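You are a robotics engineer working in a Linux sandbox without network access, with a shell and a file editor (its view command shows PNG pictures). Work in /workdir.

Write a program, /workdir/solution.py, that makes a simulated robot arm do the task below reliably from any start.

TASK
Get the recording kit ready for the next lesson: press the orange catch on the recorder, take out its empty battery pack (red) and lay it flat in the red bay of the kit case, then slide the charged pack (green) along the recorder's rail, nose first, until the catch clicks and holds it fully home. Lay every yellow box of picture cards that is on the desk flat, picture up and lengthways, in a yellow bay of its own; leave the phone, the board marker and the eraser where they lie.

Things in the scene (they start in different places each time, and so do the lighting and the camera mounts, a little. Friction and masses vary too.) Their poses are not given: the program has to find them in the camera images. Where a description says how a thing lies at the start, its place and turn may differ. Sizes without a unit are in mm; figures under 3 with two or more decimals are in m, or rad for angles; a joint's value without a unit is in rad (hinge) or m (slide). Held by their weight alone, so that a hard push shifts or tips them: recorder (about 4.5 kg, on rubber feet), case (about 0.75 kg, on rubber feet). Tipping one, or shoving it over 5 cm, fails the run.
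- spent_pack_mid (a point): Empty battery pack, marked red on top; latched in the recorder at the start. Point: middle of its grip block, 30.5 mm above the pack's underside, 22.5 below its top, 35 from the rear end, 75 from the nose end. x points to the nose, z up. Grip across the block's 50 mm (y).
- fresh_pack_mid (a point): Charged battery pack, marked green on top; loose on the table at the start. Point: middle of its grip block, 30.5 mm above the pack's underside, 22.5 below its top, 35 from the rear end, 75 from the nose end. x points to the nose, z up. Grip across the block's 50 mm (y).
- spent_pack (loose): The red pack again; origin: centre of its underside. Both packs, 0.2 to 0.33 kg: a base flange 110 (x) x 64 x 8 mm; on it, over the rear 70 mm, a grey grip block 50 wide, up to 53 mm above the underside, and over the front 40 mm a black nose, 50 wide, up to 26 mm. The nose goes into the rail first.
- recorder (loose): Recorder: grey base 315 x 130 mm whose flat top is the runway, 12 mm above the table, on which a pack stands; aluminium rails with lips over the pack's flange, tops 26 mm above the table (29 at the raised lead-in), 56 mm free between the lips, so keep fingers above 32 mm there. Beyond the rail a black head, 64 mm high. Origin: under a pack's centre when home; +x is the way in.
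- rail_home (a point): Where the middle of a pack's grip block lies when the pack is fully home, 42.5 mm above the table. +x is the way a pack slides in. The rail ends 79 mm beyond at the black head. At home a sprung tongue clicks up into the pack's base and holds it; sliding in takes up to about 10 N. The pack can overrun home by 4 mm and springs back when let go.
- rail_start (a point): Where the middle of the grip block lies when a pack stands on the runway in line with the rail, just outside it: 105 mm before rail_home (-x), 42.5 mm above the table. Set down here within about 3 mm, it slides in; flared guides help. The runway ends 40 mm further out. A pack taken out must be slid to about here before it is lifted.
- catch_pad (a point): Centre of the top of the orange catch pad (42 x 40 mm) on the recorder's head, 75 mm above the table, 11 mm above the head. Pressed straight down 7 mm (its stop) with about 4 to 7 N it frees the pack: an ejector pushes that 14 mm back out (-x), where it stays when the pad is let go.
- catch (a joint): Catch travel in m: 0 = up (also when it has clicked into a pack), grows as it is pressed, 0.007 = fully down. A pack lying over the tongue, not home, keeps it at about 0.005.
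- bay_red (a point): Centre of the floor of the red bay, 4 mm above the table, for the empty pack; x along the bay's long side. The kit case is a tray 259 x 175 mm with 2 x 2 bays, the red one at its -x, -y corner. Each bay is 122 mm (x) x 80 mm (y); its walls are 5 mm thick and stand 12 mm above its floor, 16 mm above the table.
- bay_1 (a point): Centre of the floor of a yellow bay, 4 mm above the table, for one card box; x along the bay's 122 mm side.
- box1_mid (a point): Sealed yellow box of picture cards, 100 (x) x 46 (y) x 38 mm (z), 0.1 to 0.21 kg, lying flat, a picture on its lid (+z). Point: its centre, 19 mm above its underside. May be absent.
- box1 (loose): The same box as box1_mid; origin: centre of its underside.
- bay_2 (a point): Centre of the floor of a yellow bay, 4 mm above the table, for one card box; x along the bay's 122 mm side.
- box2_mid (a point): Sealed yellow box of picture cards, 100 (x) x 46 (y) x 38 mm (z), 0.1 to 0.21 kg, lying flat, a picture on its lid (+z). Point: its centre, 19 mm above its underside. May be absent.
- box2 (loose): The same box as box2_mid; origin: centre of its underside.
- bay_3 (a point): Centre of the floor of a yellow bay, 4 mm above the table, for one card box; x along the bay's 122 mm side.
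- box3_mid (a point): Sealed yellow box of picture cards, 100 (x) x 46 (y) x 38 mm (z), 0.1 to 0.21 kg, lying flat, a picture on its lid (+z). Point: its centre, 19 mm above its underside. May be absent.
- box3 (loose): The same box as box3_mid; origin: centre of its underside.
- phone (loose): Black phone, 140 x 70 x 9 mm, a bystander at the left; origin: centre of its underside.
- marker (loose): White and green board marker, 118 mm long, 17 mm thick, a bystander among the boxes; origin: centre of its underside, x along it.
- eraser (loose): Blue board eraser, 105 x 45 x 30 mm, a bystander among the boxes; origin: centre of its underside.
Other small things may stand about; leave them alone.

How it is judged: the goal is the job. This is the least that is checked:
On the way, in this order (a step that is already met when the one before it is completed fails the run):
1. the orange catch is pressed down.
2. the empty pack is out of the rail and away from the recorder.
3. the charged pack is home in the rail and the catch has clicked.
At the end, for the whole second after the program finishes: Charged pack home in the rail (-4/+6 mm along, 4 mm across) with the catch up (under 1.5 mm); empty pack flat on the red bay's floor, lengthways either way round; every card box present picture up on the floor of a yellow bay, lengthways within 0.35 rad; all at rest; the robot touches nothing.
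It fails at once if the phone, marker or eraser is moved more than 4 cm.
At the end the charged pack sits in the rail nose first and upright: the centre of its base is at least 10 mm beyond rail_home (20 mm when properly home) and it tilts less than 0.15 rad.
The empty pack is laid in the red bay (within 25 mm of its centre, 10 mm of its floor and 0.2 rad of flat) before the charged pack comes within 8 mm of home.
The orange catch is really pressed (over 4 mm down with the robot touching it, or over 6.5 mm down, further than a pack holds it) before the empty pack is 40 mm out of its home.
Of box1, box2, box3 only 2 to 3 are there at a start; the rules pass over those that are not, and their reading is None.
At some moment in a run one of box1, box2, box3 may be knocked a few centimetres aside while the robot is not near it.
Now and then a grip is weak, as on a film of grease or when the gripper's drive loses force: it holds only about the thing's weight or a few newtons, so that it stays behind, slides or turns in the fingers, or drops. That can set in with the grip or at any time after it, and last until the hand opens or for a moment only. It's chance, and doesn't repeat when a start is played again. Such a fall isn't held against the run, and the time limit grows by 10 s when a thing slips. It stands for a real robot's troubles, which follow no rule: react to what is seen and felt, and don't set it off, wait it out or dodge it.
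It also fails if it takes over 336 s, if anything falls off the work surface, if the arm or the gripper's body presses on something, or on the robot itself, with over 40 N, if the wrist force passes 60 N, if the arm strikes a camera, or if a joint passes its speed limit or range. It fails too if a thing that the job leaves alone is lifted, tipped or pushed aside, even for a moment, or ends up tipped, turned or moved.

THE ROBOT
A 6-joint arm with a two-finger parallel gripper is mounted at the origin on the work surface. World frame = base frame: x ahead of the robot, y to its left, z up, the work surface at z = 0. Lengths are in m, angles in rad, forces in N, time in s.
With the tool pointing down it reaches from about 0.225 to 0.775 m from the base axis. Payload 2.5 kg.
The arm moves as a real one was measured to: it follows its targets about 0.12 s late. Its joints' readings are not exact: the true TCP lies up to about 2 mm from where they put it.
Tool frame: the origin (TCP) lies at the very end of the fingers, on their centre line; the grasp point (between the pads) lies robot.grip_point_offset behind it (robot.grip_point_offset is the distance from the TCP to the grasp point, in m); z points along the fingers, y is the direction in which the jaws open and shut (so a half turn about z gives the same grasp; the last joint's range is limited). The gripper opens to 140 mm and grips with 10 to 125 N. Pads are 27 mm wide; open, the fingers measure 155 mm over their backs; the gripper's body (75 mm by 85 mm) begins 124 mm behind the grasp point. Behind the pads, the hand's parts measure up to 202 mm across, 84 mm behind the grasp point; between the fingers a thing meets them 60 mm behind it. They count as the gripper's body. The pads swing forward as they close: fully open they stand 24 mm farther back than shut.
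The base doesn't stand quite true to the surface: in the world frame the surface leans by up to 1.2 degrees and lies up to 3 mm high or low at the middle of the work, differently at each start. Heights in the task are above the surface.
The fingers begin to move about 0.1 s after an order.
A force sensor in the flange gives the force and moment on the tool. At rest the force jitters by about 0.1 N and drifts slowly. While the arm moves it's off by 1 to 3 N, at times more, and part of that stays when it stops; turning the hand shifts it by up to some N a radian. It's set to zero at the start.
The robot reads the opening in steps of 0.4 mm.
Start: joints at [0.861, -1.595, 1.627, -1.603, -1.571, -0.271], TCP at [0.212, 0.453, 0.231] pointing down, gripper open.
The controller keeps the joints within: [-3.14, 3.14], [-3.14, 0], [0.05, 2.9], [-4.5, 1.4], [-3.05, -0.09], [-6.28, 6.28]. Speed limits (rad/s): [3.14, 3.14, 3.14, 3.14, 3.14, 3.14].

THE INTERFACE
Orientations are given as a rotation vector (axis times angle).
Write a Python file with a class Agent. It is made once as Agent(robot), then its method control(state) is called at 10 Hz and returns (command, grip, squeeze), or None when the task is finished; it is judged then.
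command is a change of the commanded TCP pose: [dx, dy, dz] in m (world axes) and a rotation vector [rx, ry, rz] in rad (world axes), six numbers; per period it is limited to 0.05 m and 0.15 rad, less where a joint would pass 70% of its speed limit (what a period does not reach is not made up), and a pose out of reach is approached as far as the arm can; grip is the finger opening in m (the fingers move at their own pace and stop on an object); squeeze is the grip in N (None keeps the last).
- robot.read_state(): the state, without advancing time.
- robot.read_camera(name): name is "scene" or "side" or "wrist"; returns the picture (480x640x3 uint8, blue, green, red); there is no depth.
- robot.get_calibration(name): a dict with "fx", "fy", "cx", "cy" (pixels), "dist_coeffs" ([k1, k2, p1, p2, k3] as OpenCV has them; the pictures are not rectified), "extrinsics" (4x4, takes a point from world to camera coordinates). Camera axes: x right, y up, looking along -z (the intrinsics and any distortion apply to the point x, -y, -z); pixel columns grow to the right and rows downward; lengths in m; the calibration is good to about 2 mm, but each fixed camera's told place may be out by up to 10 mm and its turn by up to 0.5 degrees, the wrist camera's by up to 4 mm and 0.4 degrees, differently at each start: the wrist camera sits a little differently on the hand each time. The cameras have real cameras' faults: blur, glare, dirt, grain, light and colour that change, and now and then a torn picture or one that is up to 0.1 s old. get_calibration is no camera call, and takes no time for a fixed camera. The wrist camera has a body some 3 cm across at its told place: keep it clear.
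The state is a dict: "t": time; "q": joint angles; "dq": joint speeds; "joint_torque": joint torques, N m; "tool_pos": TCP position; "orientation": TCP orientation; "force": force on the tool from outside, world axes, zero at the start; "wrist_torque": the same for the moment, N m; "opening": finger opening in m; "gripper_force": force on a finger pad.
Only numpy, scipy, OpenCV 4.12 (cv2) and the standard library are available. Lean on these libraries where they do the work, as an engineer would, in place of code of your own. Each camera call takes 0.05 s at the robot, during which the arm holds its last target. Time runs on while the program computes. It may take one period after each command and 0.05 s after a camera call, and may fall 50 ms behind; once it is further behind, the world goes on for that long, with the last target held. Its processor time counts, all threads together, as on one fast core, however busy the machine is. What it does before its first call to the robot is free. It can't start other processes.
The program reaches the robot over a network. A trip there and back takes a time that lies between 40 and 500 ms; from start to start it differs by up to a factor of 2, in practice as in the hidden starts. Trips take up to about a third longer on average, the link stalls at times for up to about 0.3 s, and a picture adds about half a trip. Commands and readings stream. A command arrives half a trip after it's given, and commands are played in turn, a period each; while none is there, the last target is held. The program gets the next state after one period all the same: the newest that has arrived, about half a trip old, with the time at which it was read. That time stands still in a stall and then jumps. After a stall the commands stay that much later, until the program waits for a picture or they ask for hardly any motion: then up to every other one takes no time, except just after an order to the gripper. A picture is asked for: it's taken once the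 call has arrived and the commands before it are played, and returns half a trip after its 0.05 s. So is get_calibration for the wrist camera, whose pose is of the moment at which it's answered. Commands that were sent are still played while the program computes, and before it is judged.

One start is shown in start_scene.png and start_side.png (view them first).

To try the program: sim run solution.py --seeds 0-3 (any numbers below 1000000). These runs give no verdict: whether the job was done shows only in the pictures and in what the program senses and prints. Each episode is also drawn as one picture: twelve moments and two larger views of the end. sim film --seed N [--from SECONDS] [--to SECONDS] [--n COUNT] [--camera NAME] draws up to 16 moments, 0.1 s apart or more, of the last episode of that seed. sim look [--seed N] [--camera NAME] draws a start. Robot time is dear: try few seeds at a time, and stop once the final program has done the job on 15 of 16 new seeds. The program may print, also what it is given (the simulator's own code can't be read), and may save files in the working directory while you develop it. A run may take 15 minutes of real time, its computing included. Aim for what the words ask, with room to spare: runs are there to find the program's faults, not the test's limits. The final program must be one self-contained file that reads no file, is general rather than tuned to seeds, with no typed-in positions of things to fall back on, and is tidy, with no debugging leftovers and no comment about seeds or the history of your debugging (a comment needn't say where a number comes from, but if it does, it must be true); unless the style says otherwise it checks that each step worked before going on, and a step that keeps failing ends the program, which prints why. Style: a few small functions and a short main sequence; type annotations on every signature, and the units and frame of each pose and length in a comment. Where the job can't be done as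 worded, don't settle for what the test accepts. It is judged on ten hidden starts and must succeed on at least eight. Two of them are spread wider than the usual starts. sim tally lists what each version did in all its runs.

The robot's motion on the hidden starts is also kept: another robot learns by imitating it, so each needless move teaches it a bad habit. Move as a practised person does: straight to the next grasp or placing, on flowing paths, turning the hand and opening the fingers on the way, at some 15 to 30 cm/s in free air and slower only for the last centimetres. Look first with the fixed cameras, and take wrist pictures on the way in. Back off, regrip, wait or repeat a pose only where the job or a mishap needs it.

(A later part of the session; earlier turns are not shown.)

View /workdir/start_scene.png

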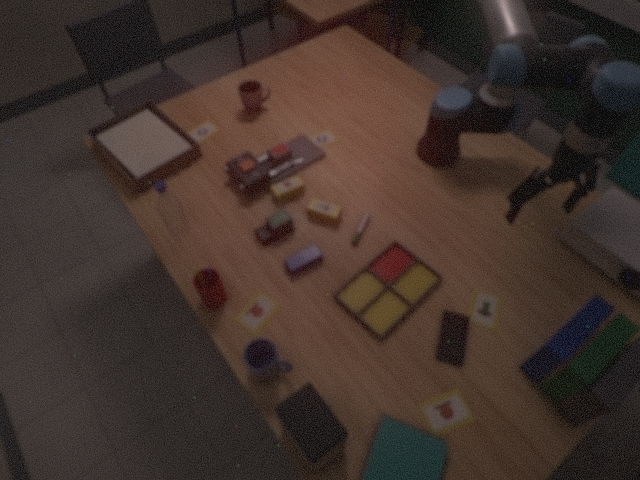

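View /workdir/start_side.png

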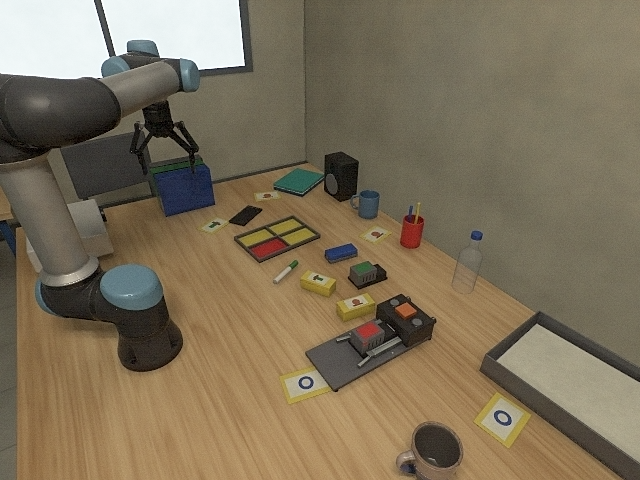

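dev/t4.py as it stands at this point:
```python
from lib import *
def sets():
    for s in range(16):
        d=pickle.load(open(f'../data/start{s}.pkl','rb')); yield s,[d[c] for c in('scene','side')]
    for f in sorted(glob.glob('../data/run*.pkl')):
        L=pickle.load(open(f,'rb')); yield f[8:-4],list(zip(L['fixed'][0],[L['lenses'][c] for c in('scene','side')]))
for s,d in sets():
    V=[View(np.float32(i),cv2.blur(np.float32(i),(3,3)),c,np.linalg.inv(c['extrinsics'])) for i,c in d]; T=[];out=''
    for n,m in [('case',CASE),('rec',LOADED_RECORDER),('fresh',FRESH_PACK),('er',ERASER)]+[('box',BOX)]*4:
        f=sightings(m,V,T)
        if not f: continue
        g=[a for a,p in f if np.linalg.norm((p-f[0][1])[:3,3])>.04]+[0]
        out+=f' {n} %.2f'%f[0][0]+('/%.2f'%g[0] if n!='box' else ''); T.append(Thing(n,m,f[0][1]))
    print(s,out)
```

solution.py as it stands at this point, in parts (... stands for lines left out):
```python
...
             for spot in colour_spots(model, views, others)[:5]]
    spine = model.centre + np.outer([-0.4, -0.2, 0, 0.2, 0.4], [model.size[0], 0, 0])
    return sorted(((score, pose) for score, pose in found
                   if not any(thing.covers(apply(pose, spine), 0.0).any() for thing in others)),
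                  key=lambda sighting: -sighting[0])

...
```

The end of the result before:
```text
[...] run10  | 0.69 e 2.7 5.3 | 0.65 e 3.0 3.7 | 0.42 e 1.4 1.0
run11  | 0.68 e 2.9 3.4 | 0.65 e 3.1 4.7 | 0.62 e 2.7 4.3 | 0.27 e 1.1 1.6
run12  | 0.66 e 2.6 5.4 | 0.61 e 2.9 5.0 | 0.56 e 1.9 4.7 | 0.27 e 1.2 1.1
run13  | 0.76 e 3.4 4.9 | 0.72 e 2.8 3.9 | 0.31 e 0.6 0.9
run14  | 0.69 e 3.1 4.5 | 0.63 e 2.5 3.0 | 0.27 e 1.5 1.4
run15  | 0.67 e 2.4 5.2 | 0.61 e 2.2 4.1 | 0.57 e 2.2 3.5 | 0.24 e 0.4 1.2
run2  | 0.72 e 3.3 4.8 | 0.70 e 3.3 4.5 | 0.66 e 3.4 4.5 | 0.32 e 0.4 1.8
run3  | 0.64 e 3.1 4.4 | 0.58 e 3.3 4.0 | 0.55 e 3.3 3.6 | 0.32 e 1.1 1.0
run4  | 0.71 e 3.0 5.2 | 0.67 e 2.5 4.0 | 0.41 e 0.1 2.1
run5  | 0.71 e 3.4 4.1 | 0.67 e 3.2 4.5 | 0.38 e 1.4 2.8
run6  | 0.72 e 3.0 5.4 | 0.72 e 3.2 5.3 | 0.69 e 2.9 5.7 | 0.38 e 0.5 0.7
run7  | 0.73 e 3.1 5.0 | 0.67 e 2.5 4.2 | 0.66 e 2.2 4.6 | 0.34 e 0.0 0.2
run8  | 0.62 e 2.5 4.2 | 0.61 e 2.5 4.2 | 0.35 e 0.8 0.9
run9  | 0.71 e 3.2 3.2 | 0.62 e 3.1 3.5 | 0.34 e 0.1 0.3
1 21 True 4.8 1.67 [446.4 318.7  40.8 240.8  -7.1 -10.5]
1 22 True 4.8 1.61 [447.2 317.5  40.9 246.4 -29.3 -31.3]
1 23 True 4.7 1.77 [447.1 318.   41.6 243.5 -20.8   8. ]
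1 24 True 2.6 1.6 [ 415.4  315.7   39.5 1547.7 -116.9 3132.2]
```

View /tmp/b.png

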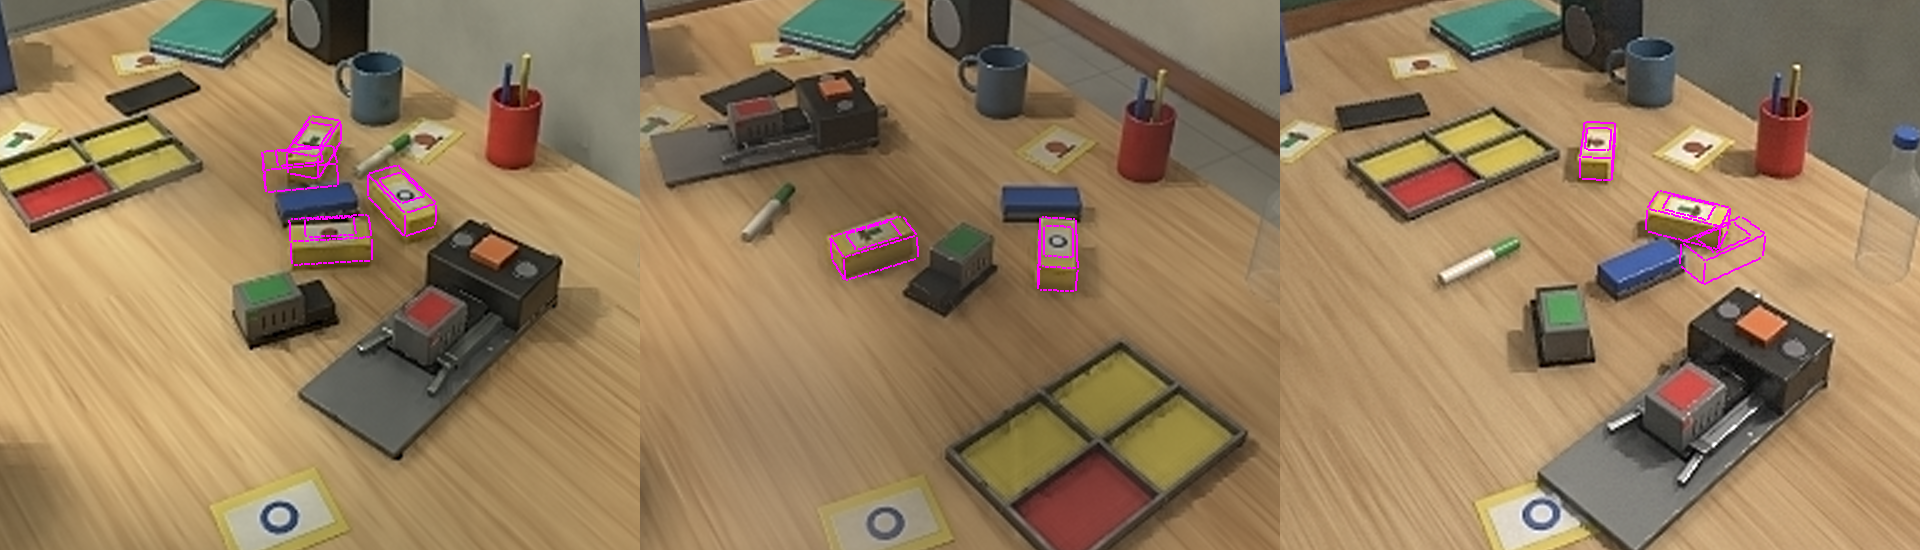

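```bash
cd /workdir; sed -i 's/thing.covers(apply(pose, spine), 0.0)/thing.covers(apply(pose, spine), 0.014)/' solution.py; wc solution.py; sed -n '1,150p' solution.py; awk 'length>110{print NR}' solution.py | tr '\n' ' '
```

```bash
cd /workdir; sed -n '/^# How far a pose/,/^# -* handling things/p' solution.py
```

```bash
cd /workdir; sed -n '/^# -* handling things/,$p' solution.py; cd dev; python3 t4.py | head -16
```

```text
 1126  7619 59619 solution.py
"""Swap the recorder's battery pack and put the card boxes into the kit case.

Lengths are in m, angles in rad, forces in N and times in s, unless a comment says mm.
A pose is a 4x4 matrix that takes points from a thing's own frame into one of these frames:
  world  the robot's base frame;
  table  the world frame, leaned and raised so that z = 0 is the work surface;
  hand   origin at the TCP, z up along the fingers, y across the jaws, x towards the wrist camera.
Things are modelled as coloured cuboids. Template matching finds them roughly; fitting the
models' edges to wrist pictures fixes their poses, the camera's mount and the table's lean.
"""
from collections.abc import Callable, Generator, Sequence
from itertools import product
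from typing import Any, NamedTuple

import cv2
import numpy as np
from numpy.lib.stride_tricks import sliding_window_view
from scipy import ndimage
from scipy.interpolate import make_interp_spline
from scipy.linalg import block_diag
from scipy.spatial.transform import Rotation

Array = np.ndarray

PERIOD, BLEND = 0.1, 0.45  # s: control period; time over which a path's corners are rounded
FREE_SPEED, LIFT_SPEED, SLIDE_SPEED = 0.28, 0.18, 0.12  # m/s
NEAR_SPEED, SET_SPEED, CAREFUL_SPEED = 0.1, 0.04, 0.014  # m/s
TURN_SPEED, YAW_RANGE = 1.2, 4.6  # rad/s; rad to either side of the world's x axis
LOOK_HEIGHT, SURVEY_HEIGHT = 0.085, 0.155  # m, of the TCP above the table for a wrist picture
CLEARANCE, LOW_THINGS = 0.022, 0.038  # m: gap kept over things; height assumed taken anywhere
WIDE_OPEN, FINGER_PLAY = 0.14, 0.014  # m: full opening; opening beyond a thing's width
PINCH = 0.0035  # m: so little closing past a thing's width lets the fingers slip back over it
FINGER_BACK = ((0.008, 0.002), (0.009, 0.02), (0.011, 0.038), (0.018, 0.05), (0.033, 0.07))  # m out, up
LIGHT, FIRM = 14.0, 20.0  # N of squeeze: to carry a thing; to push a pack home
BUMP, JAM = 7.0, 20.0  # N at the wrist: unexpected contact; stuck in the rail
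FAIR_SHARE = 0.53  # of a model's edges have to fit a picture
ROLL_LEAN = 1.05  # rad, enough to tip a thing onto its next face
TRIES = 3
UP = np.array([0.0, 0.0, 1.0])


class StepFailed(Exception):
    """A step keeps failing; the message says why."""


# ---------------------------------------------------------------- geometry

def pose_of(x: float = 0, y: float = 0, z: float = 0,
            yaw: float = 0, pitch: float = 0, roll: float = 0) -> Array:
    """Pose from a position (m) and turns (rad) about z, the new y and the new x."""
    pose = np.eye(4)
    pose[:3, :3] = Rotation.from_euler("ZYX", [yaw, pitch, roll]).as_matrix()
    pose[:3, 3] = x, y, z
    return pose


def coordinates(pose: Array) -> Array:
    """The inverse of pose_of: x, y, z (m), yaw, pitch, roll (rad)."""
    return np.r_[pose[:3, 3], Rotation.from_matrix(pose[:3, :3]).as_euler("ZYX")]


def apply(pose: Array, points: Array) -> Array:
    """Points (m) of a pose's own frame, in the frame the pose is given in."""
    return points @ pose[:3, :3].T + pose[:3, 3]


def relative(frame: Array, pose: Array) -> Array:
    """The pose as seen from `frame`; both are given in one common frame."""
    return np.linalg.inv(frame) @ pose


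def tilt(pose: Array) -> float:
    """Angle (rad) between the pose's z axis and that of the frame it is given in."""
    return float(np.arccos(np.clip(pose[2, 2], -1, 1)))


def heading(pose: Array) -> float:
    """Direction (rad) of the pose's x axis about the z axis of the frame it is given in."""
    return float(np.arctan2(pose[1, 0], pose[0, 0]))


# ---------------------------------------------------------------- models

WOOD, GREY, BLACK, WHITE = (100, 140, 185), (105, 105, 108), (42, 42, 45), (200, 200, 205)  # BGR
RED, GREEN, BLUE, LIGHT_GREY = (50, 50, 190), (75, 155, 60), (150, 70, 45), (125, 125, 128)
YELLOW, ORANGE, METAL = (55, 175, 195), (45, 115, 220), (165, 165, 168)


class Model:
    """Coloured cuboids, each given as (x0, x1, y0, y1, z0, z1, colour), mm in the thing's frame.

    The last cuboid is the coloured mark by which the thing is sought.
    """

    def __init__(self, *cuboids: tuple) -> None:
        self.cuboids = cuboids
        bounds = np.array([c[:6] for c in cuboids]) / 1000
        self.low, self.high = bounds[:, ::2], bounds[:, 1::2]  # m, own frame, as all below
        self.colours = np.float32([c[6] for c in cuboids])
        self.size = self.high.max(0) - self.low.min(0)
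        self.centre = self.low.min(0) + self.size / 2
        self.mark = (self.low[-1] + self.high[-1]) / 2
        self.corners = np.array([corner for box in bounds for corner in product(*box.reshape(3, 2))])

    def resting(self, turn: Array, spot: Array, floor: float) -> Array:
        """Pose (m, table frame) that is turned so, centred over a spot and lies at height `floor`."""
        x, y, _ = spot - apply(turn, self.centre)
        return pose_of(x, y, floor - apply(turn, self.corners)[:, 2].min()) @ turn

    def edges(self) -> tuple[Array, Array]:
        """Points along all edges (m, own frame) and the edges' directions."""
        step = max(0.003, self.size.max() / 50)
        points, directions = [], []
        for low, high in zip(self.low, self.high):
            for axis in range(3):
                along = np.arange(low[axis] + 0.003, high[axis] - 0.002, step)
                for corner in ((0, 0, 0), (0, 0, 1), (0, 1, 0), (0, 1, 1)):
                    line = np.tile(np.where(np.roll(corner, axis), high, low), (len(along), 1))
                    line[:, axis] = along
                    points.append(line)
                    directions.append(np.tile(np.eye(3)[axis], (len(along), 1)))
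        return np.hsplit(np.unique(np.hstack([np.vstack(points), np.vstack(directions)]), axis=0), 2)


PACK = ((-55, 55, -32, 32, 0, 8, BLACK), (15, 55, -25, 25, 8, 24, BLACK),
        (-55, 15, -25, 25, 8, 50.5, GREY))
SPENT_PACK = Model(*PACK, (-45, 5, -18, 18, 53.3, 53.3, RED))
FRESH_PACK = Model(*PACK, (-45, 5, -18, 18, 53.3, 53.3, GREEN))
RECORDER = Model((-165, 150, -65, 65, 3, 12, GREY), (59.5, 150, -64.7, 64.7, 12, 64, BLACK),
                 (-44, 59, 28, 45.5, 21, 26, METAL), (-44, 59, -45.5, -28, 21, 26, METAL),
                 (84, 126, -20, 20, 64, 75, ORANGE))
LOADED_RECORDER = Model(*RECORDER.cuboids, *SPENT_PACK.cuboids)
CASE = Model(*[(x - 2.5, x + 2.5, -87.5, 87.5, 1, 16, LIGHT_GREY) for x in (-127, 0, 127)],
             *[(-129.5, 129.5, y - 2.5, y + 2.5, 1, 16, LIGHT_GREY) for y in (-85, 0, 85)],
             (2.5, 124.5, 2.5, 82.5, 3, 4, YELLOW), (2.5, 124.5, -82.5, -2.5, 3, 4, YELLOW),
             (-124.5, -2.5, 2.5, 82.5, 3, 4, YELLOW), (-124.5, -2.5, -82.5, -2.5, 3, 4, RED))
BOX = Model((-31, 31, -18, 18, 38.3, 38.3, WHITE), (-50, 50, -23, 23, 0, 37, YELLOW))
ERASER = Model((-52.5, 52.5, -22.5, 22.5, 0, 30, BLUE))
LANDMARKS = (RECORDER, LOADED_RECORDER, CASE, FRESH_PACK)  # whose distance shows well
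MARKER = Model((-59, 20, -7, 7, 2, 15, WHITE), (20, 59, -8, 8, 1, 16, GREEN))


class Thing:
    """A model and where it is believed to lie."""

    def __init__(self, name: str, model: Model, pose: Array) -> None:
        self.name, self.model = name, model
        self.pose = pose  # m, table frame
        self.upset = False  # whether it may have fallen, so that it need not be standing level

484 880 1007
```

```text
# How far a pose may differ from its guess: x, y, z (m), yaw, pitch, roll (rad) in its own frame.
FIXED = np.array([2e-4, 1e-4, 3e-4, 3e-3, 3e-3, 3e-3])
STANDING = np.array([0.02, 0.02, 8e-4, 0.2, 5e-3, 5e-3])
HELD = np.array([1e-3, 5e-4, 1e-3, 5e-3, 0.01, 5e-3])
SLID = np.array([0.02, 5e-4, 0.02, 5e-3, 0.01, 5e-3])
TURNED = np.array([0.02, 5e-4, 0.02, 5e-3, 0.2, 5e-3])
FALLEN = np.array([0.02, 0.02, 0.02, 0.3, 0.3, 0.3])


class Shot(NamedTuple):
    """A wrist picture as it was taken."""
    image: Array
    hand: Array  # pose, m, world frame
    opening: float  # m
    held: tuple[Thing, ...] = ()  # what is between the fingers


class Eyes:
    """The cameras, and a running estimate of the wrist camera's mount and the table's lean."""

    def __init__(self, robot: Any, hand: Array) -> None:
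        """`hand` is the pose (m, world frame) at which the hand is standing still."""
        self.robot = robot
        self.lenses = {name: robot.get_calibration(name) for name in ("scene", "side", "wrist")}
        self.mount = np.linalg.inv(self.lenses["wrist"]["extrinsics"] @ hand)  # m, hand frame
        # The mount's six coordinates (m, rad, camera frame); the table's height (m), pitch, roll.
        self.errors = np.zeros(9)
        self.covariance = np.diag([0.0025] * 3 + [0.003] * 3 + [0.0025, 0.012, 0.012]) ** 2

    def table(self, change: Array | float = 0.0) -> Array:
        """Pose (m, world frame) of the table frame, if the errors were changed by so much."""
        height, pitch, roll = (self.errors + change)[6:]
        return pose_of(0, 0, height + 0.5 * pitch, 0, pitch, roll)  # height counts at x = 0.5 m

    def wrist_camera(self, hand: Array, change: Array | float = 0.0) -> Array:
        """Pose (m, table frame) of the wrist camera for a hand pose in the world frame."""
        return relative(self.table(change), hand @ self.mount @ pose_of(*(self.errors + change)[:6]))

    def view(self, name: str, image: Array, camera: Array, *hand: Thing) -> View:
        """Wrap a picture taken from a camera pose (m, table frame)."""
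        image = np.float32(image)
        return View(image, cv2.blur(image, (3, 3)), self.lenses[name], camera, hand)

    def fixed_views(self) -> list[View]:
        """Take a picture with each fixed camera."""
        return [self.view(name, self.robot.read_camera(name),
                          np.linalg.inv(self.lenses[name]["extrinsics"] @ self.table()))
                for name in ("scene", "side")]

    def wrist_view(self, shot: Shot) -> View:
        """A wrist picture, placed according to the present estimates."""
        hand = relative(self.table(), shot.hand)
        parts = (Thing("hand", model, hand) for model in hand_models(shot.opening))
        return self.view("wrist", shot.image, self.wrist_camera(shot.hand), *parts, *shot.held)

    def calibrate(self, shot: Shot) -> None:
        """Find how the wrist camera sits on the hand from where it sees the pads."""
        self.measure(self.wrist_view(shot).hand[0], shot, [], FIXED, learn=True)

    def measure(self, thing: Thing, shot: Shot, others: Sequence[Thing], freedom: Array,
                learn: bool = False) -> float:
        """Fit the thing's pose to a wrist picture; returns the share of its edges that fit.

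        With `learn`, a good fit also improves the estimates of the mount and the table.
        """
        def in_camera(unknowns: Array) -> Array:
            change = unknowns[:9] * (np.arange(9) < (6 if freedom is FIXED else 9 if freedom is STANDING else 0))
            return relative(self.wrist_camera(shot.hand, change), thing.pose @ pose_of(*unknowns[9:]))

        prior = block_diag(self.covariance, np.diag(freedom ** 2))
        unknowns, covariance, share = fit_edges(thing, self.wrist_view(shot), others, in_camera, prior)
        thing.pose = thing.pose @ pose_of(*unknowns[9:] * (freedom > 0.01))
        if learn and share >= FAIR_SHARE:
            self.errors, self.covariance = self.errors + unknowns[:9], covariance[:9, :9]
        return share


# ---------------------------------------------------------------- the desk

HOME, ENTRY = pose_of(0, 0, 0.012), pose_of(-0.118, 0, 0.012)  # of a pack, m, recorder frame
IN_RAIL = -0.08  # m from home: further in than this the rail keeps a pack in line
CATCH = pose_of(0.105, 0, 0.075)  # top of the pad, m, recorder frame
CATCH_TRAVEL, EJECTION, OVERRUN = 0.007, 0.014, 0.0025  # m; the last is pushed beyond home
RED_BAY, *YELLOW_BAYS = (pose_of(x, y, 0.004)  # middles of the floors, m, case frame
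                         for x in (-0.0635, 0.0635) for y in (-0.0425, 0.0425))
BAY_SIZE = np.array([0.122, 0.080])  # m
EITHER_WAY = [np.eye(4), pose_of(yaw=np.pi)]
NUDGES = [(0, 0), (0.005, 0.002), (-0.005, -0.002), (0.009, -0.003), (-0.009, 0.003)]  # m, own frame
RESTS = ([pose_of(roll=roll) for roll in (0, 0.6, -0.6, np.pi / 2, -np.pi / 2, np.pi)]
         + [pose_of(pitch=pitch) for pitch in (0.35, -0.35, -np.pi / 2)])  # ways to lie after a fall


class Desk:
    """What lies where."""

    def __init__(self, eyes: Eyes) -> None:
        """Find everything with the fixed cameras."""
        self.eyes = eyes
        self.things: list[Thing] = []
        self.views = eyes.fixed_views()
        self.case = self.discover("kit case", CASE)
        self.recorder = self.discover("recorder", LOADED_RECORDER)
        self.fresh = self.discover("charged pack", FRESH_PACK)
        self.things += [Thing("eraser", ERASER, pose)
                        for score, pose in sightings(ERASER, self.views, self.things) if score > 0.5]
        self.boxes = [self.discover("card box", BOX) for _ in range(2)]
        self.seek_third_box(self.views)
        self.things += [Thing("marker", MARKER, pose)
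                        for _, pose in sightings(MARKER, self.views, self.things)[:1]]

    def discover(self, name: str, model: Model) -> Thing:
        """Add a thing that has to be there, taking new pictures if it doesn't show."""
        for _ in range(TRIES):
            found = sightings(model, self.views, self.things)
            if found and found[0][0] > 0.44:
                self.things.append(Thing(name, model, found[0][1]))
                return self.things[-1]
            self.views = self.eyes.fixed_views()
        raise StepFailed(f"the fixed cameras don't show the {name}")

    def seek_third_box(self, views: Sequence[View]) -> None:
        """Add one more box if the fixed pictures show one."""
        found = sightings(BOX, views, self.things)
        if found and found[0][0] > 0.48:
            self.boxes.append(Thing("card box", BOX, found[0][1]))
            self.things.append(self.boxes[-1])

    def others(self, thing: Thing | None) -> list[Thing]:
        """All things but this one."""
        return [other for other in self.things if other is not thing]

    def floor(self, point: Array) -> float:
        """Height (m) of the runway, bay floor or table under a point (m, table frame)."""
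        for base, height in ((self.recorder, HOME[2, 3]), (self.case, RED_BAY[2, 3])):
            if base.covers(point, 0.0):
                return height
        return 0.0

    def ceiling(self, start: Array, end: Array, margin: float, ignored: Thing | None) -> float:
        """Height (m) of the tallest thing within `margin` m of a line (m, table frame)."""
        line = np.linspace(start, end, 30)
        return max([LOW_THINGS] + [thing.corners()[:, 2].max()
                                   for thing in self.others(ignored) if thing.covers(line, margin).any()])

    def room(self, hand: Array, opening: float, ignored: Thing) -> float:
        """Least gap (m) between the backs of the fingers and other things; hand in the table frame."""
        backs = np.array([(x, side * (opening / 2 + y), z) for x in (-0.0135, 0, 0.0135)
                          for side in (1, -1) for y, z in FINGER_BACK])
        gaps = []
        for thing in self.others(ignored):
            local = apply(relative(thing.pose, hand), backs)[:, None]
            gaps.append(np.maximum(thing.model.low - local, local - thing.model.high).max(2).min())
        return float(min(gaps))

    def clearing(self, ignored: Thing) -> tuple[Array, float]:
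        """The freest spot (m, table frame) between recorder and case, and a hand heading (rad)
        across the arm at which there is room to lean the hand back over that spot."""
        spots = level_grid((self.case.centre() + self.recorder.centre()) / 2, 8, 0.02).reshape(-1, 3)
        spots = np.repeat(spots[abs(np.hypot(*spots.T[:2]) - 0.5) < 0.14], 2, axis=0)
        yaws = np.arctan2(spots[:, 1], spots[:, 0]) + np.resize([1, -1], len(spots)) * np.pi / 2
        behind = spots - 0.08 * np.c_[np.cos(yaws), np.sin(yaws), 0 * yaws]
        crowding = sum((3 * thing.covers(spots, margin) + thing.covers(behind, margin)) / margin ** 2
                       for thing in self.others(ignored) for margin in (0.02, 0.04, 0.06, 0.08, 0.1))
        return spots[crowding.argmin()], yaws[crowding.argmin()]

    def rail_depth(self, pack: Thing) -> float:
        """How far (m) a pack is beyond home along the rail; -inf if it isn't lined up with it."""
        local = relative(self.recorder.pose @ HOME, pack.pose)
        x, y, z = local[:3, 3]
        lined_up = -0.14 < x < 0.01 and abs(y) < 0.006 and abs(z) < 0.008 and local[0, 0] > 0.99
        return float(x) if lined_up and tilt(local) < 0.2 else -np.inf

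    def in_bay(self, thing: Thing, bay: Array) -> bool:
        """Whether the thing lies flat, upright and lengthways in a bay (pose in the case frame)."""
        local = relative(self.case.pose @ bay, thing.pose)
        inside = abs(apply(local, thing.model.corners)[:, :2]) < BAY_SIZE / 2 + 0.002
        return bool(inside.all() and tilt(local) < 0.08 and abs(local[1, 0]) < 0.25 and local[2, 3] < 0.005)

    def stowed(self, thing: Thing) -> bool:
        """Whether a box or the empty pack lies properly in a bay of its colour."""
        return any(self.in_bay(thing, bay) for bay in (YELLOW_BAYS if thing.model is BOX else [RED_BAY]))

    def latched(self, pack: Thing) -> bool:
        """Whether a pack that has been let go stays home; the ejector pushes out one that is loose."""
        return self.rail_depth(pack) > -0.004

    def best_fit(self, thing: Thing, guesses: Sequence[Array], shot: Shot, freedom: Array) -> Thing:
        """A copy of the thing, fitted to the picture from whichever pose (table frame) does best."""
        return max((Thing(thing.name, thing.model, guess) for guess in guesses),
                   key=lambda trial: self.eyes.measure(trial, shot, self.others(thing), freedom))

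    def update(self, thing: Thing, shot: Shot, radius: float) -> bool:
        """Find an upright thing within `radius` m of where it should stand; True if it is there."""
        others = self.others(thing)
        score, pose = 1.0, thing.pose
        if radius > 0 and self.rail_depth(thing) > IN_RAIL:
            score, pose = match(thing.model, [pose], radius, [self.eyes.wrist_view(shot)], others)
        elif radius > 0:
            score, pose = search(thing.model, pose, radius, [self.eyes.wrist_view(shot)], others)
        if score < 0.5:
            return False
        nudges = NUDGES if radius > 0 or thing is self.case else NUDGES[:1]
        trial = self.best_fit(thing, [pose @ pose_of(*nudge) for nudge in nudges], shot, STANDING)
        if self.eyes.measure(trial, shot, others, STANDING, learn=thing.model in LANDMARKS) < FAIR_SHARE:
            return False
        thing.pose = trial.pose
        if self.rail_depth(thing) > IN_RAIL:
            thing.pose = self.recorder.pose @ HOME @ pose_of(self.rail_depth(thing))
        return True

    def update_neighbours(self, thing: Thing, shot: Shot) -> None:
        """Measure again what lies close to the thing."""
        for other in self.others(thing):
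            if other.model in (BOX, ERASER) and other.covers(thing.centre(), 0.09):
                self.update(other, shot, 0.025)
        if self.case.covers(thing.centre(), 0.0):
            self.update(self.case, shot, 0.0)

    def update_held(self, thing: Thing, shot: Shot) -> bool:
        """See whether and how the thing has slipped between the fingers; False if that's unclear."""
        others = self.others(thing)
        share = self.eyes.measure(thing, shot, others, HELD)
        for freedom, pitches in ((SLID, [0.0]), (TURNED, [-0.45, -0.15, 0.15, 0.45])):  # rad
            if share > 0.75:
                break
            guesses = [thing.pose @ pose_of(x, 0, z, pitch=pitch)
                       for x in np.arange(-0.04, 0.041, 0.008) for z in (0, -0.011) for pitch in pitches]
            best = self.best_fit(thing, guesses, shot, freedom)
            slipped = self.eyes.measure(best, shot, others, freedom)
            if slipped > max(share + 0.12, FAIR_SHARE):
                thing.pose, share = best.pose, slipped
        return share > FAIR_SHARE

    def level(self, thing: Thing) -> Array:
        """The thing's pose (table frame) if it stood upright on the floor beneath it."""
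        return pose_of(*thing.pose[:2, 3], self.floor(thing.centre()), heading(thing.pose))

    def update_fallen(self, thing: Thing, shots: Sequence[Shot], radius: float) -> bool:
        """Find a thing that may have tumbled, about `radius` m round where it was; True if found."""
        def support(trial: Thing) -> float:
            nearness = 1 / (1 + (np.hypot(*(trial.centre() - last)[:2]) / 0.12) ** 2)
            return nearness * np.mean([evidence(trial, view, others) for view in views])

        views, last = [self.eyes.wrist_view(shot) for shot in shots], thing.centre()
        others, model = self.others(thing), thing.model
        spots = level_grid(last, int(radius / 0.06), 0.06).reshape(-1, 3)
        guesses = [model.resting(rest, spot, self.floor(spot)) for spot in spots for rest in RESTS]
        guesses += [model.resting(RESTS[0], apply(below.pose, below.model.mark), below.corners()[:, 2].max())
                    for below in others if below.covers(last, radius)]
        trials = [Thing(thing.name, model, search(model, guess, 0.035, views[-1:], others)[1])
                  for guess in guesses]
        trials.sort(key=support, reverse=True)
        best = 0.0
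        for trial in [*trials[:16], Thing(thing.name, model, thing.pose)]:
            share = [self.eyes.measure(trial, shots[-1], others, FALLEN) for _ in range(3)][-1]
            merit = share * support(trial)
            if share > FAIR_SHARE and merit > max(best, 1.0) and trial.corners()[:, 2].min() > -0.007:
                best, thing.pose = merit, trial.pose
        if best and tilt(thing.pose) < 0.2:
            level = Thing(thing.name, model, self.level(thing))
            share = [self.eyes.measure(level, shots[-1], others, STANDING) for _ in range(2)][-1]
            if share * support(level) > 0.78 * best:
                thing.pose, thing.upset = level.pose, False
        return best > 0


# ---------------------------------------------------------------- the arm

Steps = Generator[tuple[Array, float, float], None, Any]  # yields one command per period


def hand_pose(state: dict) -> Array:
    """Pose (m, world frame) of the hand frame in a robot state."""
    pose = pose_of(*state["tool_pos"])
    pose[:3, :3] = Rotation.from_rotvec(state["orientation"]).as_matrix() * [1, -1, -1]
    return pose


def raised(pose: Array, height: float) -> Array:
    """The pose (table frame) so many m higher."""
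    return pose_of(z=height) @ pose


class Arm:
    """Smooth motion through hand poses given in the table frame."""

    def __init__(self, robot: Any, state: dict) -> None:
        self.robot, self.state = robot, state
        self.eyes = Eyes(robot, hand_pose(state))
        self.target = coordinates(hand_pose(state))  # m and rad, world frame; yaw is not wrapped
        self.opening, self.squeeze = WIDE_OPEN, FIRM  # m and N, as ordered
        self.give = np.zeros(3)  # m, world axes: how far the present path is shifted to ease a contact

    def aim(self) -> Array:
        """The commanded hand pose, m in the table frame."""
        return relative(self.eyes.table(), pose_of(*self.target))

    def hand(self) -> Array:
        """The measured hand pose, m in the table frame."""
        return relative(self.eyes.table(), hand_pose(self.state))

    def turn_to(self, pose: Array) -> float:
        """The least turn (rad) to the pose's heading that keeps the last joint in range."""
        yaws = heading(pose) + 2 * np.pi * np.array([-1, 0, 1])
        return float(min(yaws[abs(yaws) < YAW_RANGE] - self.target[3], key=abs))

    def pushed(self, direction: Array, limit: float) -> Callable[[], bool]:
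        """A test for whether the force along a direction has grown by `limit` N from now."""
        before = self.state["force"]
        return lambda: (self.state["force"] - before) @ direction > limit

    def follow(self, path: Sequence[Array], stop: Callable[[], bool] = bool) -> Steps:
        """Command one set of coordinates (m, rad, world frame) per period; False if stopped."""
        self.give[:] = 0
        for point in path:
            if stop():
                return False
            point = point + np.r_[self.give, 0, 0, 0]
            turn = pose_of(*point)[:3, :3] @ pose_of(*self.target)[:3, :3].T
            command = np.r_[point[:3] - self.target[:3], Rotation.from_matrix(turn).as_rotvec()]
            self.target = point
            yield command, self.opening, self.squeeze
        return True

    def wait(self, duration: float, stop: Callable[[], bool] = bool) -> Steps:
        """Hold the target for `duration` s; False if stopped sooner."""
        return (yield from self.follow([self.target] * round(duration / PERIOD), stop))

    def move(self, *legs: tuple[Array, float], stop: Callable[[], bool] = bool) -> Steps:
        """Pass through (pose in the table frame, speed in m/s) legs, rounding off the corners."""
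        points, times = [self.target], [0.0]
        for pose, speed in legs:
            point = coordinates(self.eyes.table() @ pose)
            point[3] = self.target[3] + self.turn_to(self.eyes.table() @ pose)
            way, turn = np.linalg.norm((point - points[-1]).reshape(2, 3), axis=1)
            times.append(times[-1] + max(way / speed, turn / TURN_SPEED, 1e-3))
            points.append(point)
        lags, weights = np.linspace(0, BLEND, 25), np.hanning(25)
        ticks = np.arange(PERIOD, times[-1] + BLEND + 0.7 * PERIOD, PERIOD)
        line = make_interp_spline(times, points, k=1)(np.clip(ticks[:, None] - lags, 0, times[-1]))
        return (yield from self.follow([*np.average(line, 1, weights)[:-1], points[-1]], stop))

    def arc(self, goal: Array, height: float) -> list[tuple[Array, float]]:
        """Legs to a pose (table frame) that cross over with the TCP at least `height` m up."""
        start = self.aim()
        return [(raised(start, max(0, height - start[2, 3])), LIFT_SPEED),
                (raised(goal, max(0, height - goal[2, 3])), FREE_SPEED), (goal, LIFT_SPEED)]

    def back_off(self) -> Steps:
        """Cancel a descent at once: raise the target to the height at which the hand last was."""
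        rise = np.clip(self.state["tool_pos"][2] - self.target[2], 0, 0.04)  # m
        yield from self.follow([self.target + [0, 0, rise, 0, 0, 0]])

    def shoot(self) -> Steps:
        """Let the hand come to rest and return a wrist picture."""
        yield from self.wait(0.3)
        image, state = self.robot.read_camera("wrist"), self.robot.read_state()
        self.state = state
        if np.linalg.norm(state["tool_pos"] - self.target[:3]) > 0.008 and abs(state["dq"]).max() < 0.015:
            self.target = np.r_[state["tool_pos"], self.target[3:]]  # the target was out of reach
        return Shot(image, hand_pose(state), state["opening"])


# ---------------------------------------------------------------- handling things
```

```text
# ---------------------------------------------------------------- handling things

class Grasp(NamedTuple):
    """A way to hold a thing."""
    hand: Array  # pose, m, in the thing's frame
    width: float  # m between the pads


def grasps(model: Model) -> list[tuple[float, Grasp]]:
    """Grasps from above, each with a cost; the cheapest is over the centre of mass."""
    if model is BOX:
        ways = [(60 * abs(x), pose_of(x, 0, 0.019), 0.046) for x in (0, 0.012, -0.012, 0.025, -0.025)]
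        ways.append((4.0, pose_of(0, 0, 0.010, np.pi / 2), 0.1))
    else:
        ways = [(60 * abs(x), pose_of(x - 0.01, 0, 0.026), 0.05) for x in (0, 0.01, -0.012, -0.025)]
    flips = EITHER_WAY[:1] if model is FRESH_PACK else EITHER_WAY  # the camera has to face the rail
    return [(cost, Grasp(hand @ flip, width)) for cost, hand, width in ways for flip in flips]


def best_grasp(arm: Arm, desk: Desk, thing: Thing) -> Grasp:
    """The grasp that leaves the fingers room and needs the least turning."""
    def cost(choice: tuple[float, Grasp]) -> float:
        hand = thing.pose @ choice[1].hand
        room = desk.room(hand, choice[1].width + FINGER_PLAY, thing)
        return choice[0] + abs(arm.turn_to(hand)) + 1500 * max(0.0, 0.003 - room)

    return min(grasps(thing.model), key=cost)[1]


def approach(arm: Arm, desk: Desk, hand: Array, opening: float) -> Steps:
    """Go over everything to a pose (table frame), set the opening (m) on the way, take a picture."""
    def open_when_clear() -> bool:
        if arm.aim()[2, 3] > min(height, hand[2, 3]) - 0.01:
            arm.opening = opening
        return False

    height = desk.ceiling(arm.aim()[:3, 3], hand[:3, 3], 0.06, None) + CLEARANCE
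    yield from arm.move(*arm.arc(hand, height), stop=open_when_clear)
    return (yield from arm.shoot())


def sight(arm: Arm, desk: Desk, thing: Thing, shot: Shot) -> Steps:
    """Measure the recorder or the case, trying new pictures and a wider search if need be."""
    for radius in (0.0 if thing.model is RECORDER else 0.03, 0.03, 0.06, 0.15):  # m
        if desk.update(thing, shot, radius):
            return
        shot = (yield from arm.shoot())._replace(held=shot.held)
    raise StepFailed(f"the wrist camera doesn't show the {thing.name}")


def hunt(arm: Arm, desk: Desk, thing: Thing) -> Steps:
    """Look from higher up for a thing that fell or has moved; from two sides if it has tumbled."""
    for attempt in range(TRIES):
        above = pose_of(*thing.centre()[:2], SURVEY_HEIGHT, arm.target[3] + 0.4 * attempt) @ pose_of(-0.03)
        shots = [(yield from approach(arm, desk, above, WIDE_OPEN))]
        desk.update_neighbours(thing, shots[0])
        if desk.update_fallen(thing, shots, 0.15 if attempt else 0.09):
            if not thing.upset:
                return
            along = min((pose_of(*thing.centre()[:2], SURVEY_HEIGHT, heading(thing.pose)) @ flip
                         for flip in EITHER_WAY), key=lambda pose: abs(arm.turn_to(pose)))
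            seen_from = relative(along, arm.eyes.wrist_camera(shots[0].hand))[1, 3]
            beyond = along @ pose_of(-0.07, 0.015 - np.copysign(0.1, seen_from))
            shots.append((yield from approach(arm, desk, beyond, WIDE_OPEN)))
            if desk.update_fallen(thing, shots, 0.03):
                return
        found = sightings(thing.model, arm.eyes.fixed_views(), desk.others(thing))
        if found and found[0][0] > 0.4:
            thing.pose = found[0][1]
    raise StepFailed(f"the {thing.name} is nowhere to be seen")


def locate(arm: Arm, desk: Desk, thing: Thing) -> Steps:
    """Bring the open hand above the thing and measure it and its neighbours."""
    if not thing.upset:
        grasp = best_grasp(arm, desk, thing)
        hand = thing.pose @ grasp.hand
        hand[2, 3] = max(LOOK_HEIGHT, desk.ceiling(hand[:3, 3], hand[:3, 3], 0.06, None) + CLEARANCE)
        shot = yield from approach(arm, desk, hand, grasp.width + 2 * FINGER_PLAY)
        if np.isfinite(desk.rail_depth(thing)):
            yield from sight(arm, desk, desk.recorder, shot)
        thing.upset = not desk.update(thing, shot, 0.11 if thing.model is BOX else 0.06)
        desk.update_neighbours(thing, shot)
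    if thing.upset:
        yield from hunt(arm, desk, thing)


def grip(arm: Arm, desk: Desk, thing: Thing, grasp: Grasp) -> Steps:
    """Lower the fingers round the thing and close them; True if they hold it."""
    hand = thing.pose @ grasp.hand
    arm.opening = grasp.width + FINGER_PLAY
    legs = [(hand @ pose_of(z=0.04), LIFT_SPEED), (hand, CAREFUL_SPEED if thing.upset else NEAR_SPEED)]
    if thing.upset or np.linalg.norm((hand - arm.aim())[:2, 3]) > 0.02:
        legs[:1] = arm.arc(legs[0][0], desk.ceiling(arm.aim()[:3, 3], hand[:3, 3], 0.06, None) + CLEARANCE)
    if not (yield from arm.move(*legs, stop=arm.pushed(UP, BUMP))):
        yield from arm.back_off()
        thing.upset = True
        return False
    arm.opening, arm.squeeze = grasp.width - PINCH, FIRM if thing is desk.fresh else LIGHT
    yield from arm.wait(2.0, lambda: arm.state["gripper_force"] > 5 or arm.state["opening"] < grasp.width + 0.001)
    if -0.7 * PINCH < arm.state["opening"] - grasp.width < PINCH:
        return True
    yield from release(arm, grasp)
    return False


def lost(arm: Arm, thing: Thing, grasp: Grasp) -> bool:
    """Whether the fingers have shut on nothing; until then the thing's pose follows the hand."""
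    if arm.state["opening"] < grasp.width - 0.7 * PINCH:
        thing.upset = True
        return True
    thing.pose = arm.hand() @ np.linalg.inv(grasp.hand)
    return False


def release(arm: Arm, grasp: Grasp, stop: Callable[[], bool] = bool) -> Steps:
    """Open the fingers just clear of the thing; False if `stop` comes true meanwhile."""
    arm.opening = grasp.width + FINGER_PLAY
    calm = True
    for _ in range(3):
        yield from arm.wait(PERIOD)
        calm &= not stop()
    return calm


def carrying_legs(arm: Arm, desk: Desk, thing: Thing, grasp: Grasp, goal: Array) -> list[tuple[Array, float]]:
    """Legs that lift the held thing clear and bring it above its goal pose (table frame)."""
    height = desk.ceiling(thing.centre(), goal[:3, 3], 0.075, thing) + CLEARANCE
    hand = raised(goal, height - goal[2, 3]) @ grasp.hand
    return arm.arc(hand, hand[2, 3])


def lay(arm: Arm, thing: Thing, grasp: Grasp, goal: Array, *legs: tuple[Array, float]) -> Steps:
    """After the legs, lower the held thing to its goal pose (table frame) and let go.

    True if it stayed in the fingers and met nothing on the way down.
    """
    def mishap() -> bool:
        return lost(arm, thing, grasp) or bumped() and thing.pose[2, 3] > goal[2, 3] + 0.005

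    bumped, hand = arm.pushed(UP, BUMP), raised(goal, 0.0015) @ grasp.hand
    arrived = yield from arm.move(*legs, (raised(hand, 0.022), NEAR_SPEED), (hand, SET_SPEED), stop=mishap)
    if not arrived:
        yield from arm.back_off()
    thing.upset = not ((yield from release(arm, grasp, mishap if arrived else bool)) and arrived)
    if not thing.upset:
        thing.pose = goal
    return not thing.upset


def roll_over(arm: Arm, desk: Desk, thing: Thing) -> Steps:
    """Pick up a tumbled thing and set it down leaning, so that it tips a quarter turn upright."""
    ups = thing.pose[2, :3]  # how far each of its axes points up
    top = abs(ups).argmax()
    z, y = np.eye(3)[top] * np.sign(ups[top]), np.eye(3)[int(top == 0)]  # hand axes, own frame
    y = -y if np.cross(y, z)[2] < 0 else y  # the camera and the thing's top turn upwards together
    width = thing.model.size[0] if y[0] else grasps(thing.model)[0][1].width
    hand = pose_of(*[thing.model.mark[0] * abs(y[1]), 0, 0.019] - z * (tip_setback(width) + 0.003))
    hand[:3, :3] = np.c_[np.cross(y, z), y, z]
    grasp = Grasp(hand, width)
    if not (yield from grip(arm, desk, thing, grasp)):
        return
    spot, yaw = desk.clearing(thing)
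    leaning = pose_of(yaw=yaw, pitch=-ROLL_LEAN) @ np.linalg.inv(hand)
    goal = thing.model.resting(leaning, spot, 0.003)
    over = raised(goal, desk.ceiling(thing.centre(), spot, 0.12, thing) + CLEARANCE) @ hand
    yield from lay(arm, thing, grasp, goal, *arm.arc(over, over[2, 3]))
    yield from arm.move((arm.aim() @ pose_of(0.03, 0, 0.03), LIFT_SPEED))
    thing.upset = True


def handle(arm: Arm, desk: Desk, thing: Thing, done: Callable[[Thing], bool],
           deliver: Callable[[Arm, Desk, Thing, Grasp], Steps], located: bool = False) -> Steps:
    """Find, grip and deliver a thing, over again until it is felt or seen to be in its place."""
    for attempt in range(2 * TRIES):
        if attempt or not located:
            yield from locate(arm, desk, thing)
        if done(thing):
            return
        if tilt(thing.pose) > 0.8:
            yield from roll_over(arm, desk, thing)
            continue
        grasp, start, stood = best_grasp(arm, desk, thing), thing.centre(), not thing.upset
        if (yield from grip(arm, desk, thing, grasp)) and (yield from deliver(arm, desk, thing, grasp)):
            return
        if np.isfinite(desk.rail_depth(thing)) or stood and np.hypot(*(thing.centre() - start)[:2]) < 0.02:
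            thing.pose, thing.upset = desk.level(thing), False  # it had no way to fall
    raise StepFailed(f"the {thing.name} could not be brought to its place")


def check_hold(arm: Arm, desk: Desk, pack: Thing, grasp: Grasp, below: Thing) -> Steps:
    """Measure the held pack and the thing below; returns the grasp as seen, or lets go and None."""
    shot = yield from arm.shoot()
    if not lost(arm, pack, grasp):
        yield from sight(arm, desk, below, shot._replace(held=(pack,)))
        pack.pose = arm.hand() @ np.linalg.inv(grasp.hand)  # sighting refines the table frame
        if desk.update_held(pack, shot) or desk.update_held(pack, (yield from arm.shoot())):
            return Grasp(relative(pack.pose, arm.hand()), grasp.width)
        yield from arm.move((desk.level(pack) @ grasp.hand, SET_SPEED), stop=arm.pushed(UP, BUMP))
    pack.upset = True
    yield from release(arm, grasp)
    return None


# ---------------------------------------------------------------- the job

def bay_goal(arm: Arm, desk: Desk, bay: Array, grasp: Grasp) -> Array:
    """Pose (table frame) for the held thing in a bay (case frame), whichever way round is nearer."""
    return min((desk.case.pose @ bay @ flip for flip in EITHER_WAY),
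               key=lambda goal: abs(arm.turn_to(goal @ grasp.hand)))


def eject(arm: Arm, desk: Desk) -> Steps:
    """Press the catch until the empty pack is seen to have sprung back; returns that pack."""
    recorder = desk.recorder
    shot = yield from approach(arm, desk, recorder.pose @ pose_of(0.04, 0, 0.125), 0.09)
    yield from sight(arm, desk, recorder, shot)
    recorder.model = RECORDER
    spent = Thing("empty pack", SPENT_PACK, recorder.pose @ HOME @ pose_of(-EJECTION))
    desk.things.append(spent)
    for attempt in range(TRIES):
        pad = recorder.pose @ CATCH
        arm.opening = 0.0
        pushed = arm.pushed(UP, 4.5)
        yield from arm.move(*arm.arc(raised(pad, 0.009), pad[2, 3] + CLEARANCE),
                            (raised(pad, -CATCH_TRAVEL - 0.005), CAREFUL_SPEED),
                            stop=lambda: arm.hand()[2, 3] < pad[2, 3] + 0.009 and (arm.state["gripper_force"] > 1 or pushed()))
        pad[2, 3] = arm.hand()[2, 3]
        yield from arm.move((raised(pad, -CATCH_TRAVEL - 0.001 * attempt), SET_SPEED))
        yield from locate(arm, desk, spent)
        if desk.rail_depth(spent) < -EJECTION / 2:
            return spent
    raise StepFailed("pressing the catch doesn't free the empty pack")


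def slide(arm: Arm, desk: Desk, pack: Thing, grasp: Grasp, *legs: tuple[Array, float]) -> Steps:
    """Take the held pack through (pose in the recorder frame, m/s) legs, giving way to the rail.

    False if the pack is lost or stuck.
    """
    def trouble() -> bool:
        force = (arm.state["force"] - before) @ rail[:3, :3]  # N, along, across, up
        offset = relative(rail, arm.hand() @ np.linalg.inv(grasp.hand))[:3, 3]
        np.copyto(give[1:], offset[1:], where=(abs(force[1:]) > BUMP) & (abs(offset[1:]) < 0.008))
        arm.give = rail[:3, :3] @ give
        return lost(arm, pack, grasp) or abs(force[0]) > JAM

    rail, before, give = desk.recorder.pose @ HOME, arm.state["force"], np.zeros(3)
    return (yield from arm.move(*[(desk.recorder.pose @ pose @ grasp.hand, speed) for pose, speed in legs],
                                stop=trouble))


def stow_spent(arm: Arm, desk: Desk, pack: Thing, grasp: Grasp) -> Steps:
    """Slide the held pack out of the rail and lay it in the red bay; True if that went well."""
    while desk.rail_depth(pack) > ENTRY[0, 3] + 0.012:
        if not (yield from slide(arm, desk, pack, grasp, (ENTRY, SLIDE_SPEED))):
            yield from release(arm, grasp)
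            return False
        if not (grasp := (yield from check_hold(arm, desk, pack, grasp, desk.recorder))):
            return False
    legs = carrying_legs(arm, desk, pack, grasp, bay_goal(arm, desk, RED_BAY, grasp))
    if not (yield from arm.move(*legs, stop=lambda: lost(arm, pack, grasp))):
        return False
    if not (grasp := (yield from check_hold(arm, desk, pack, grasp, desk.case))):
        return False
    return (yield from lay(arm, pack, grasp, bay_goal(arm, desk, RED_BAY, grasp)))


def insert_fresh(arm: Arm, desk: Desk, pack: Thing, grasp: Grasp) -> Steps:
    """Set the held pack on the runway, slide it home and let go; only a look tells if it latched."""
    recorder, legs = desk.recorder, []
    if np.isinf(desk.rail_depth(pack)):
        carry = carrying_legs(arm, desk, pack, grasp, recorder.pose @ ENTRY)
        if not (yield from arm.move(*carry, stop=lambda: lost(arm, pack, grasp))):
            return False
        if not (grasp := (yield from check_hold(arm, desk, pack, grasp, recorder))):
            return False
        legs = [(raised(ENTRY, 0.022), NEAR_SPEED), (raised(ENTRY, 0.001), SET_SPEED)]
    legs += [(HOME @ pose_of(depth, 0, 0.0005), speed)
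             for depth, speed in ((-0.095, SET_SPEED), (-0.02, SLIDE_SPEED), (OVERRUN, SET_SPEED))
             if depth > desk.rail_depth(pack)]
    if (yield from slide(arm, desk, pack, grasp, *legs)):
        pack.pose = recorder.pose @ HOME
        yield from arm.wait(PERIOD)
    else:
        yield from arm.back_off()
    yield from release(arm, grasp)
    return False


def stow_box(arm: Arm, desk: Desk, box: Thing, grasp: Grasp) -> Steps:
    """Lay the held box in the nearest free yellow bay; True if that went well."""
    free = [bay for bay in YELLOW_BAYS if not any(other.covers((desk.case.pose @ bay)[:3, 3], 0.03)
                                                  for other in desk.boxes if other is not box)]
    bay = min(free, key=lambda bay: np.linalg.norm((desk.case.pose @ bay)[:3, 3] - box.centre()))
    goal = bay_goal(arm, desk, bay, grasp)
    return (yield from lay(arm, box, grasp, goal, *carrying_legs(arm, desk, box, grasp, goal)))


def stow(arm: Arm, desk: Desk, thing: Thing, located: bool = False) -> Steps:
    """Bring a box or the empty pack into its bay."""
    yield from handle(arm, desk, thing, desk.stowed, stow_box if thing.model is BOX else stow_spent, located)


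def inspect_case(arm: Arm, desk: Desk, spent: Thing) -> Steps:
    """Withdraw to where the whole case is in view; returns what is not yet in its bay."""
    above = pose_of(*desk.case.centre()[:2], SURVEY_HEIGHT, arm.target[3]) @ pose_of(-0.085)
    shot = yield from approach(arm, desk, above, arm.opening)
    desk.update(desk.case, shot, 0.0)
    unseen = [thing for thing in (spent, *desk.boxes) if not desk.update(thing, shot, 0.02)]
    if len(desk.boxes) < len(YELLOW_BAYS):
        desk.seek_third_box(arm.eyes.fixed_views())
    return [thing for thing in (spent, *desk.boxes) if thing in unseen or not desk.stowed(thing)]


def job(arm: Arm) -> Steps:
    """The main sequence."""
    arm.eyes.calibrate(Shot(arm.robot.read_camera("wrist"), hand_pose(arm.state), arm.state["opening"]))
    desk = Desk(arm.eyes)
    spent = yield from eject(arm, desk)
    yield from stow(arm, desk, spent, located=True)
    yield from handle(arm, desk, desk.fresh, desk.latched, insert_fresh)
    waiting = sorted(desk.boxes, key=lambda box: np.linalg.norm(box.centre() - desk.fresh.centre()))
    for _ in range(TRIES):
        for thing in waiting:
            yield from stow(arm, desk, thing)
        if not (waiting := (yield from inspect_case(arm, desk, spent))):
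            return
    raise StepFailed(f"the {waiting[0].name} is not seen in its bay")


class Agent:
    """Plays the job, one command per control period."""

    def __init__(self, robot: Any) -> None:
        self.arm = Arm(robot, robot.read_state())
        self.steps = job(self.arm)

    def control(self, state: dict) -> tuple[Array, float, float] | None:
        """The next (pose change in m and rad along world axes, opening in m, squeeze in N)."""
        self.arm.state = state
        try:
            return next(self.steps, None)
        except StepFailed as reason:
            print(f"Stopped: {reason}.")
            return None
0  case 0.91/0.00 rec 0.73/0.25 fresh 0.82/0.44 er 0.80/0.36 box 0.74 box 0.74 box 0.33 box 0.27
1  case 0.88/0.00 rec 0.79/0.61 fresh 0.74/0.32 er 0.76/0.46 box 0.59 box 0.58 box 0.54 box 0.33
2  case 0.85/0.00 rec 0.64/0.53 fresh 0.65/0.23 er 0.76/0.35 box 0.72 box 0.70 box 0.66 box 0.26
3  case 0.83/0.30 rec 0.63/0.51 fresh 0.60/0.23 er 0.73/0.49 box 0.64 box 0.59 box 0.58 box 0.32
4  case 0.86/0.00 rec 0.68/0.31 fresh 0.78/0.28 er 0.75/0.23 box 0.71 box 0.69 box 0.41 box 0.24
5  case 0.78/0.33 rec 0.72/0.40 fresh 0.76/0.00 er 0.62/0.27 box 0.71 box 0.68 box 0.35 box 0.44
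6  case 0.88/0.00 rec 0.65/0.23 fresh 0.76/0.30 er 0.70/0.22 box 0.73 box 0.72 box 0.68 box 0.31
7  case 0.82/0.26 rec 0.58/0.57 fresh 0.72/0.31 er 0.74/0.31 box 0.73 box 0.68 box 0.66 box 0.32
8  case 0.90/0.18 rec 0.74/0.30 fresh 0.79/0.28 er 0.75/0.47 box 0.62 box 0.61 box 0.26 box 0.24
9  case 0.87/0.00 rec 0.78/0.53 fresh 0.79/0.34 er 0.73/0.30 box 0.71 box 0.61 box 0.27 box 0.25
10  case 0.92/0.00 rec 0.70/0.35 fresh 0.85/0.00 er 0.75/0.28 box 0.69 box 0.65 box 0.27 box 0.43
11  case 0.85/0.25 rec 0.56/0.32 fresh 0.77/0.26 er 0.67/0.63 box 0.70 box 0.68 box 0.65 box 0.28
12  case 0.87/0.00 rec 0.69/0.59 fresh 0.72/0.36 er 0.77/0.56 box 0.65 box 0.61 box 0.57 box 0.25
13  case 0.84/0.00 rec 0.79/0.56 fresh 0.81/0.00 er 0.83/0.44 box 0.76 box 0.72 box 0.26 box 0.17
14  case 0.86/0.00 rec 0.80/0.56 fresh 0.81/0.32 er 0.82/0.44 box 0.70 box 0.64 box 0.39 box 0.26
15  case 0.84/0.23 rec 0.75/0.55 fresh 0.73/0.24 er 0.75/0.00 box 0.67 box 0.61 box 0.57 box 0.29
```

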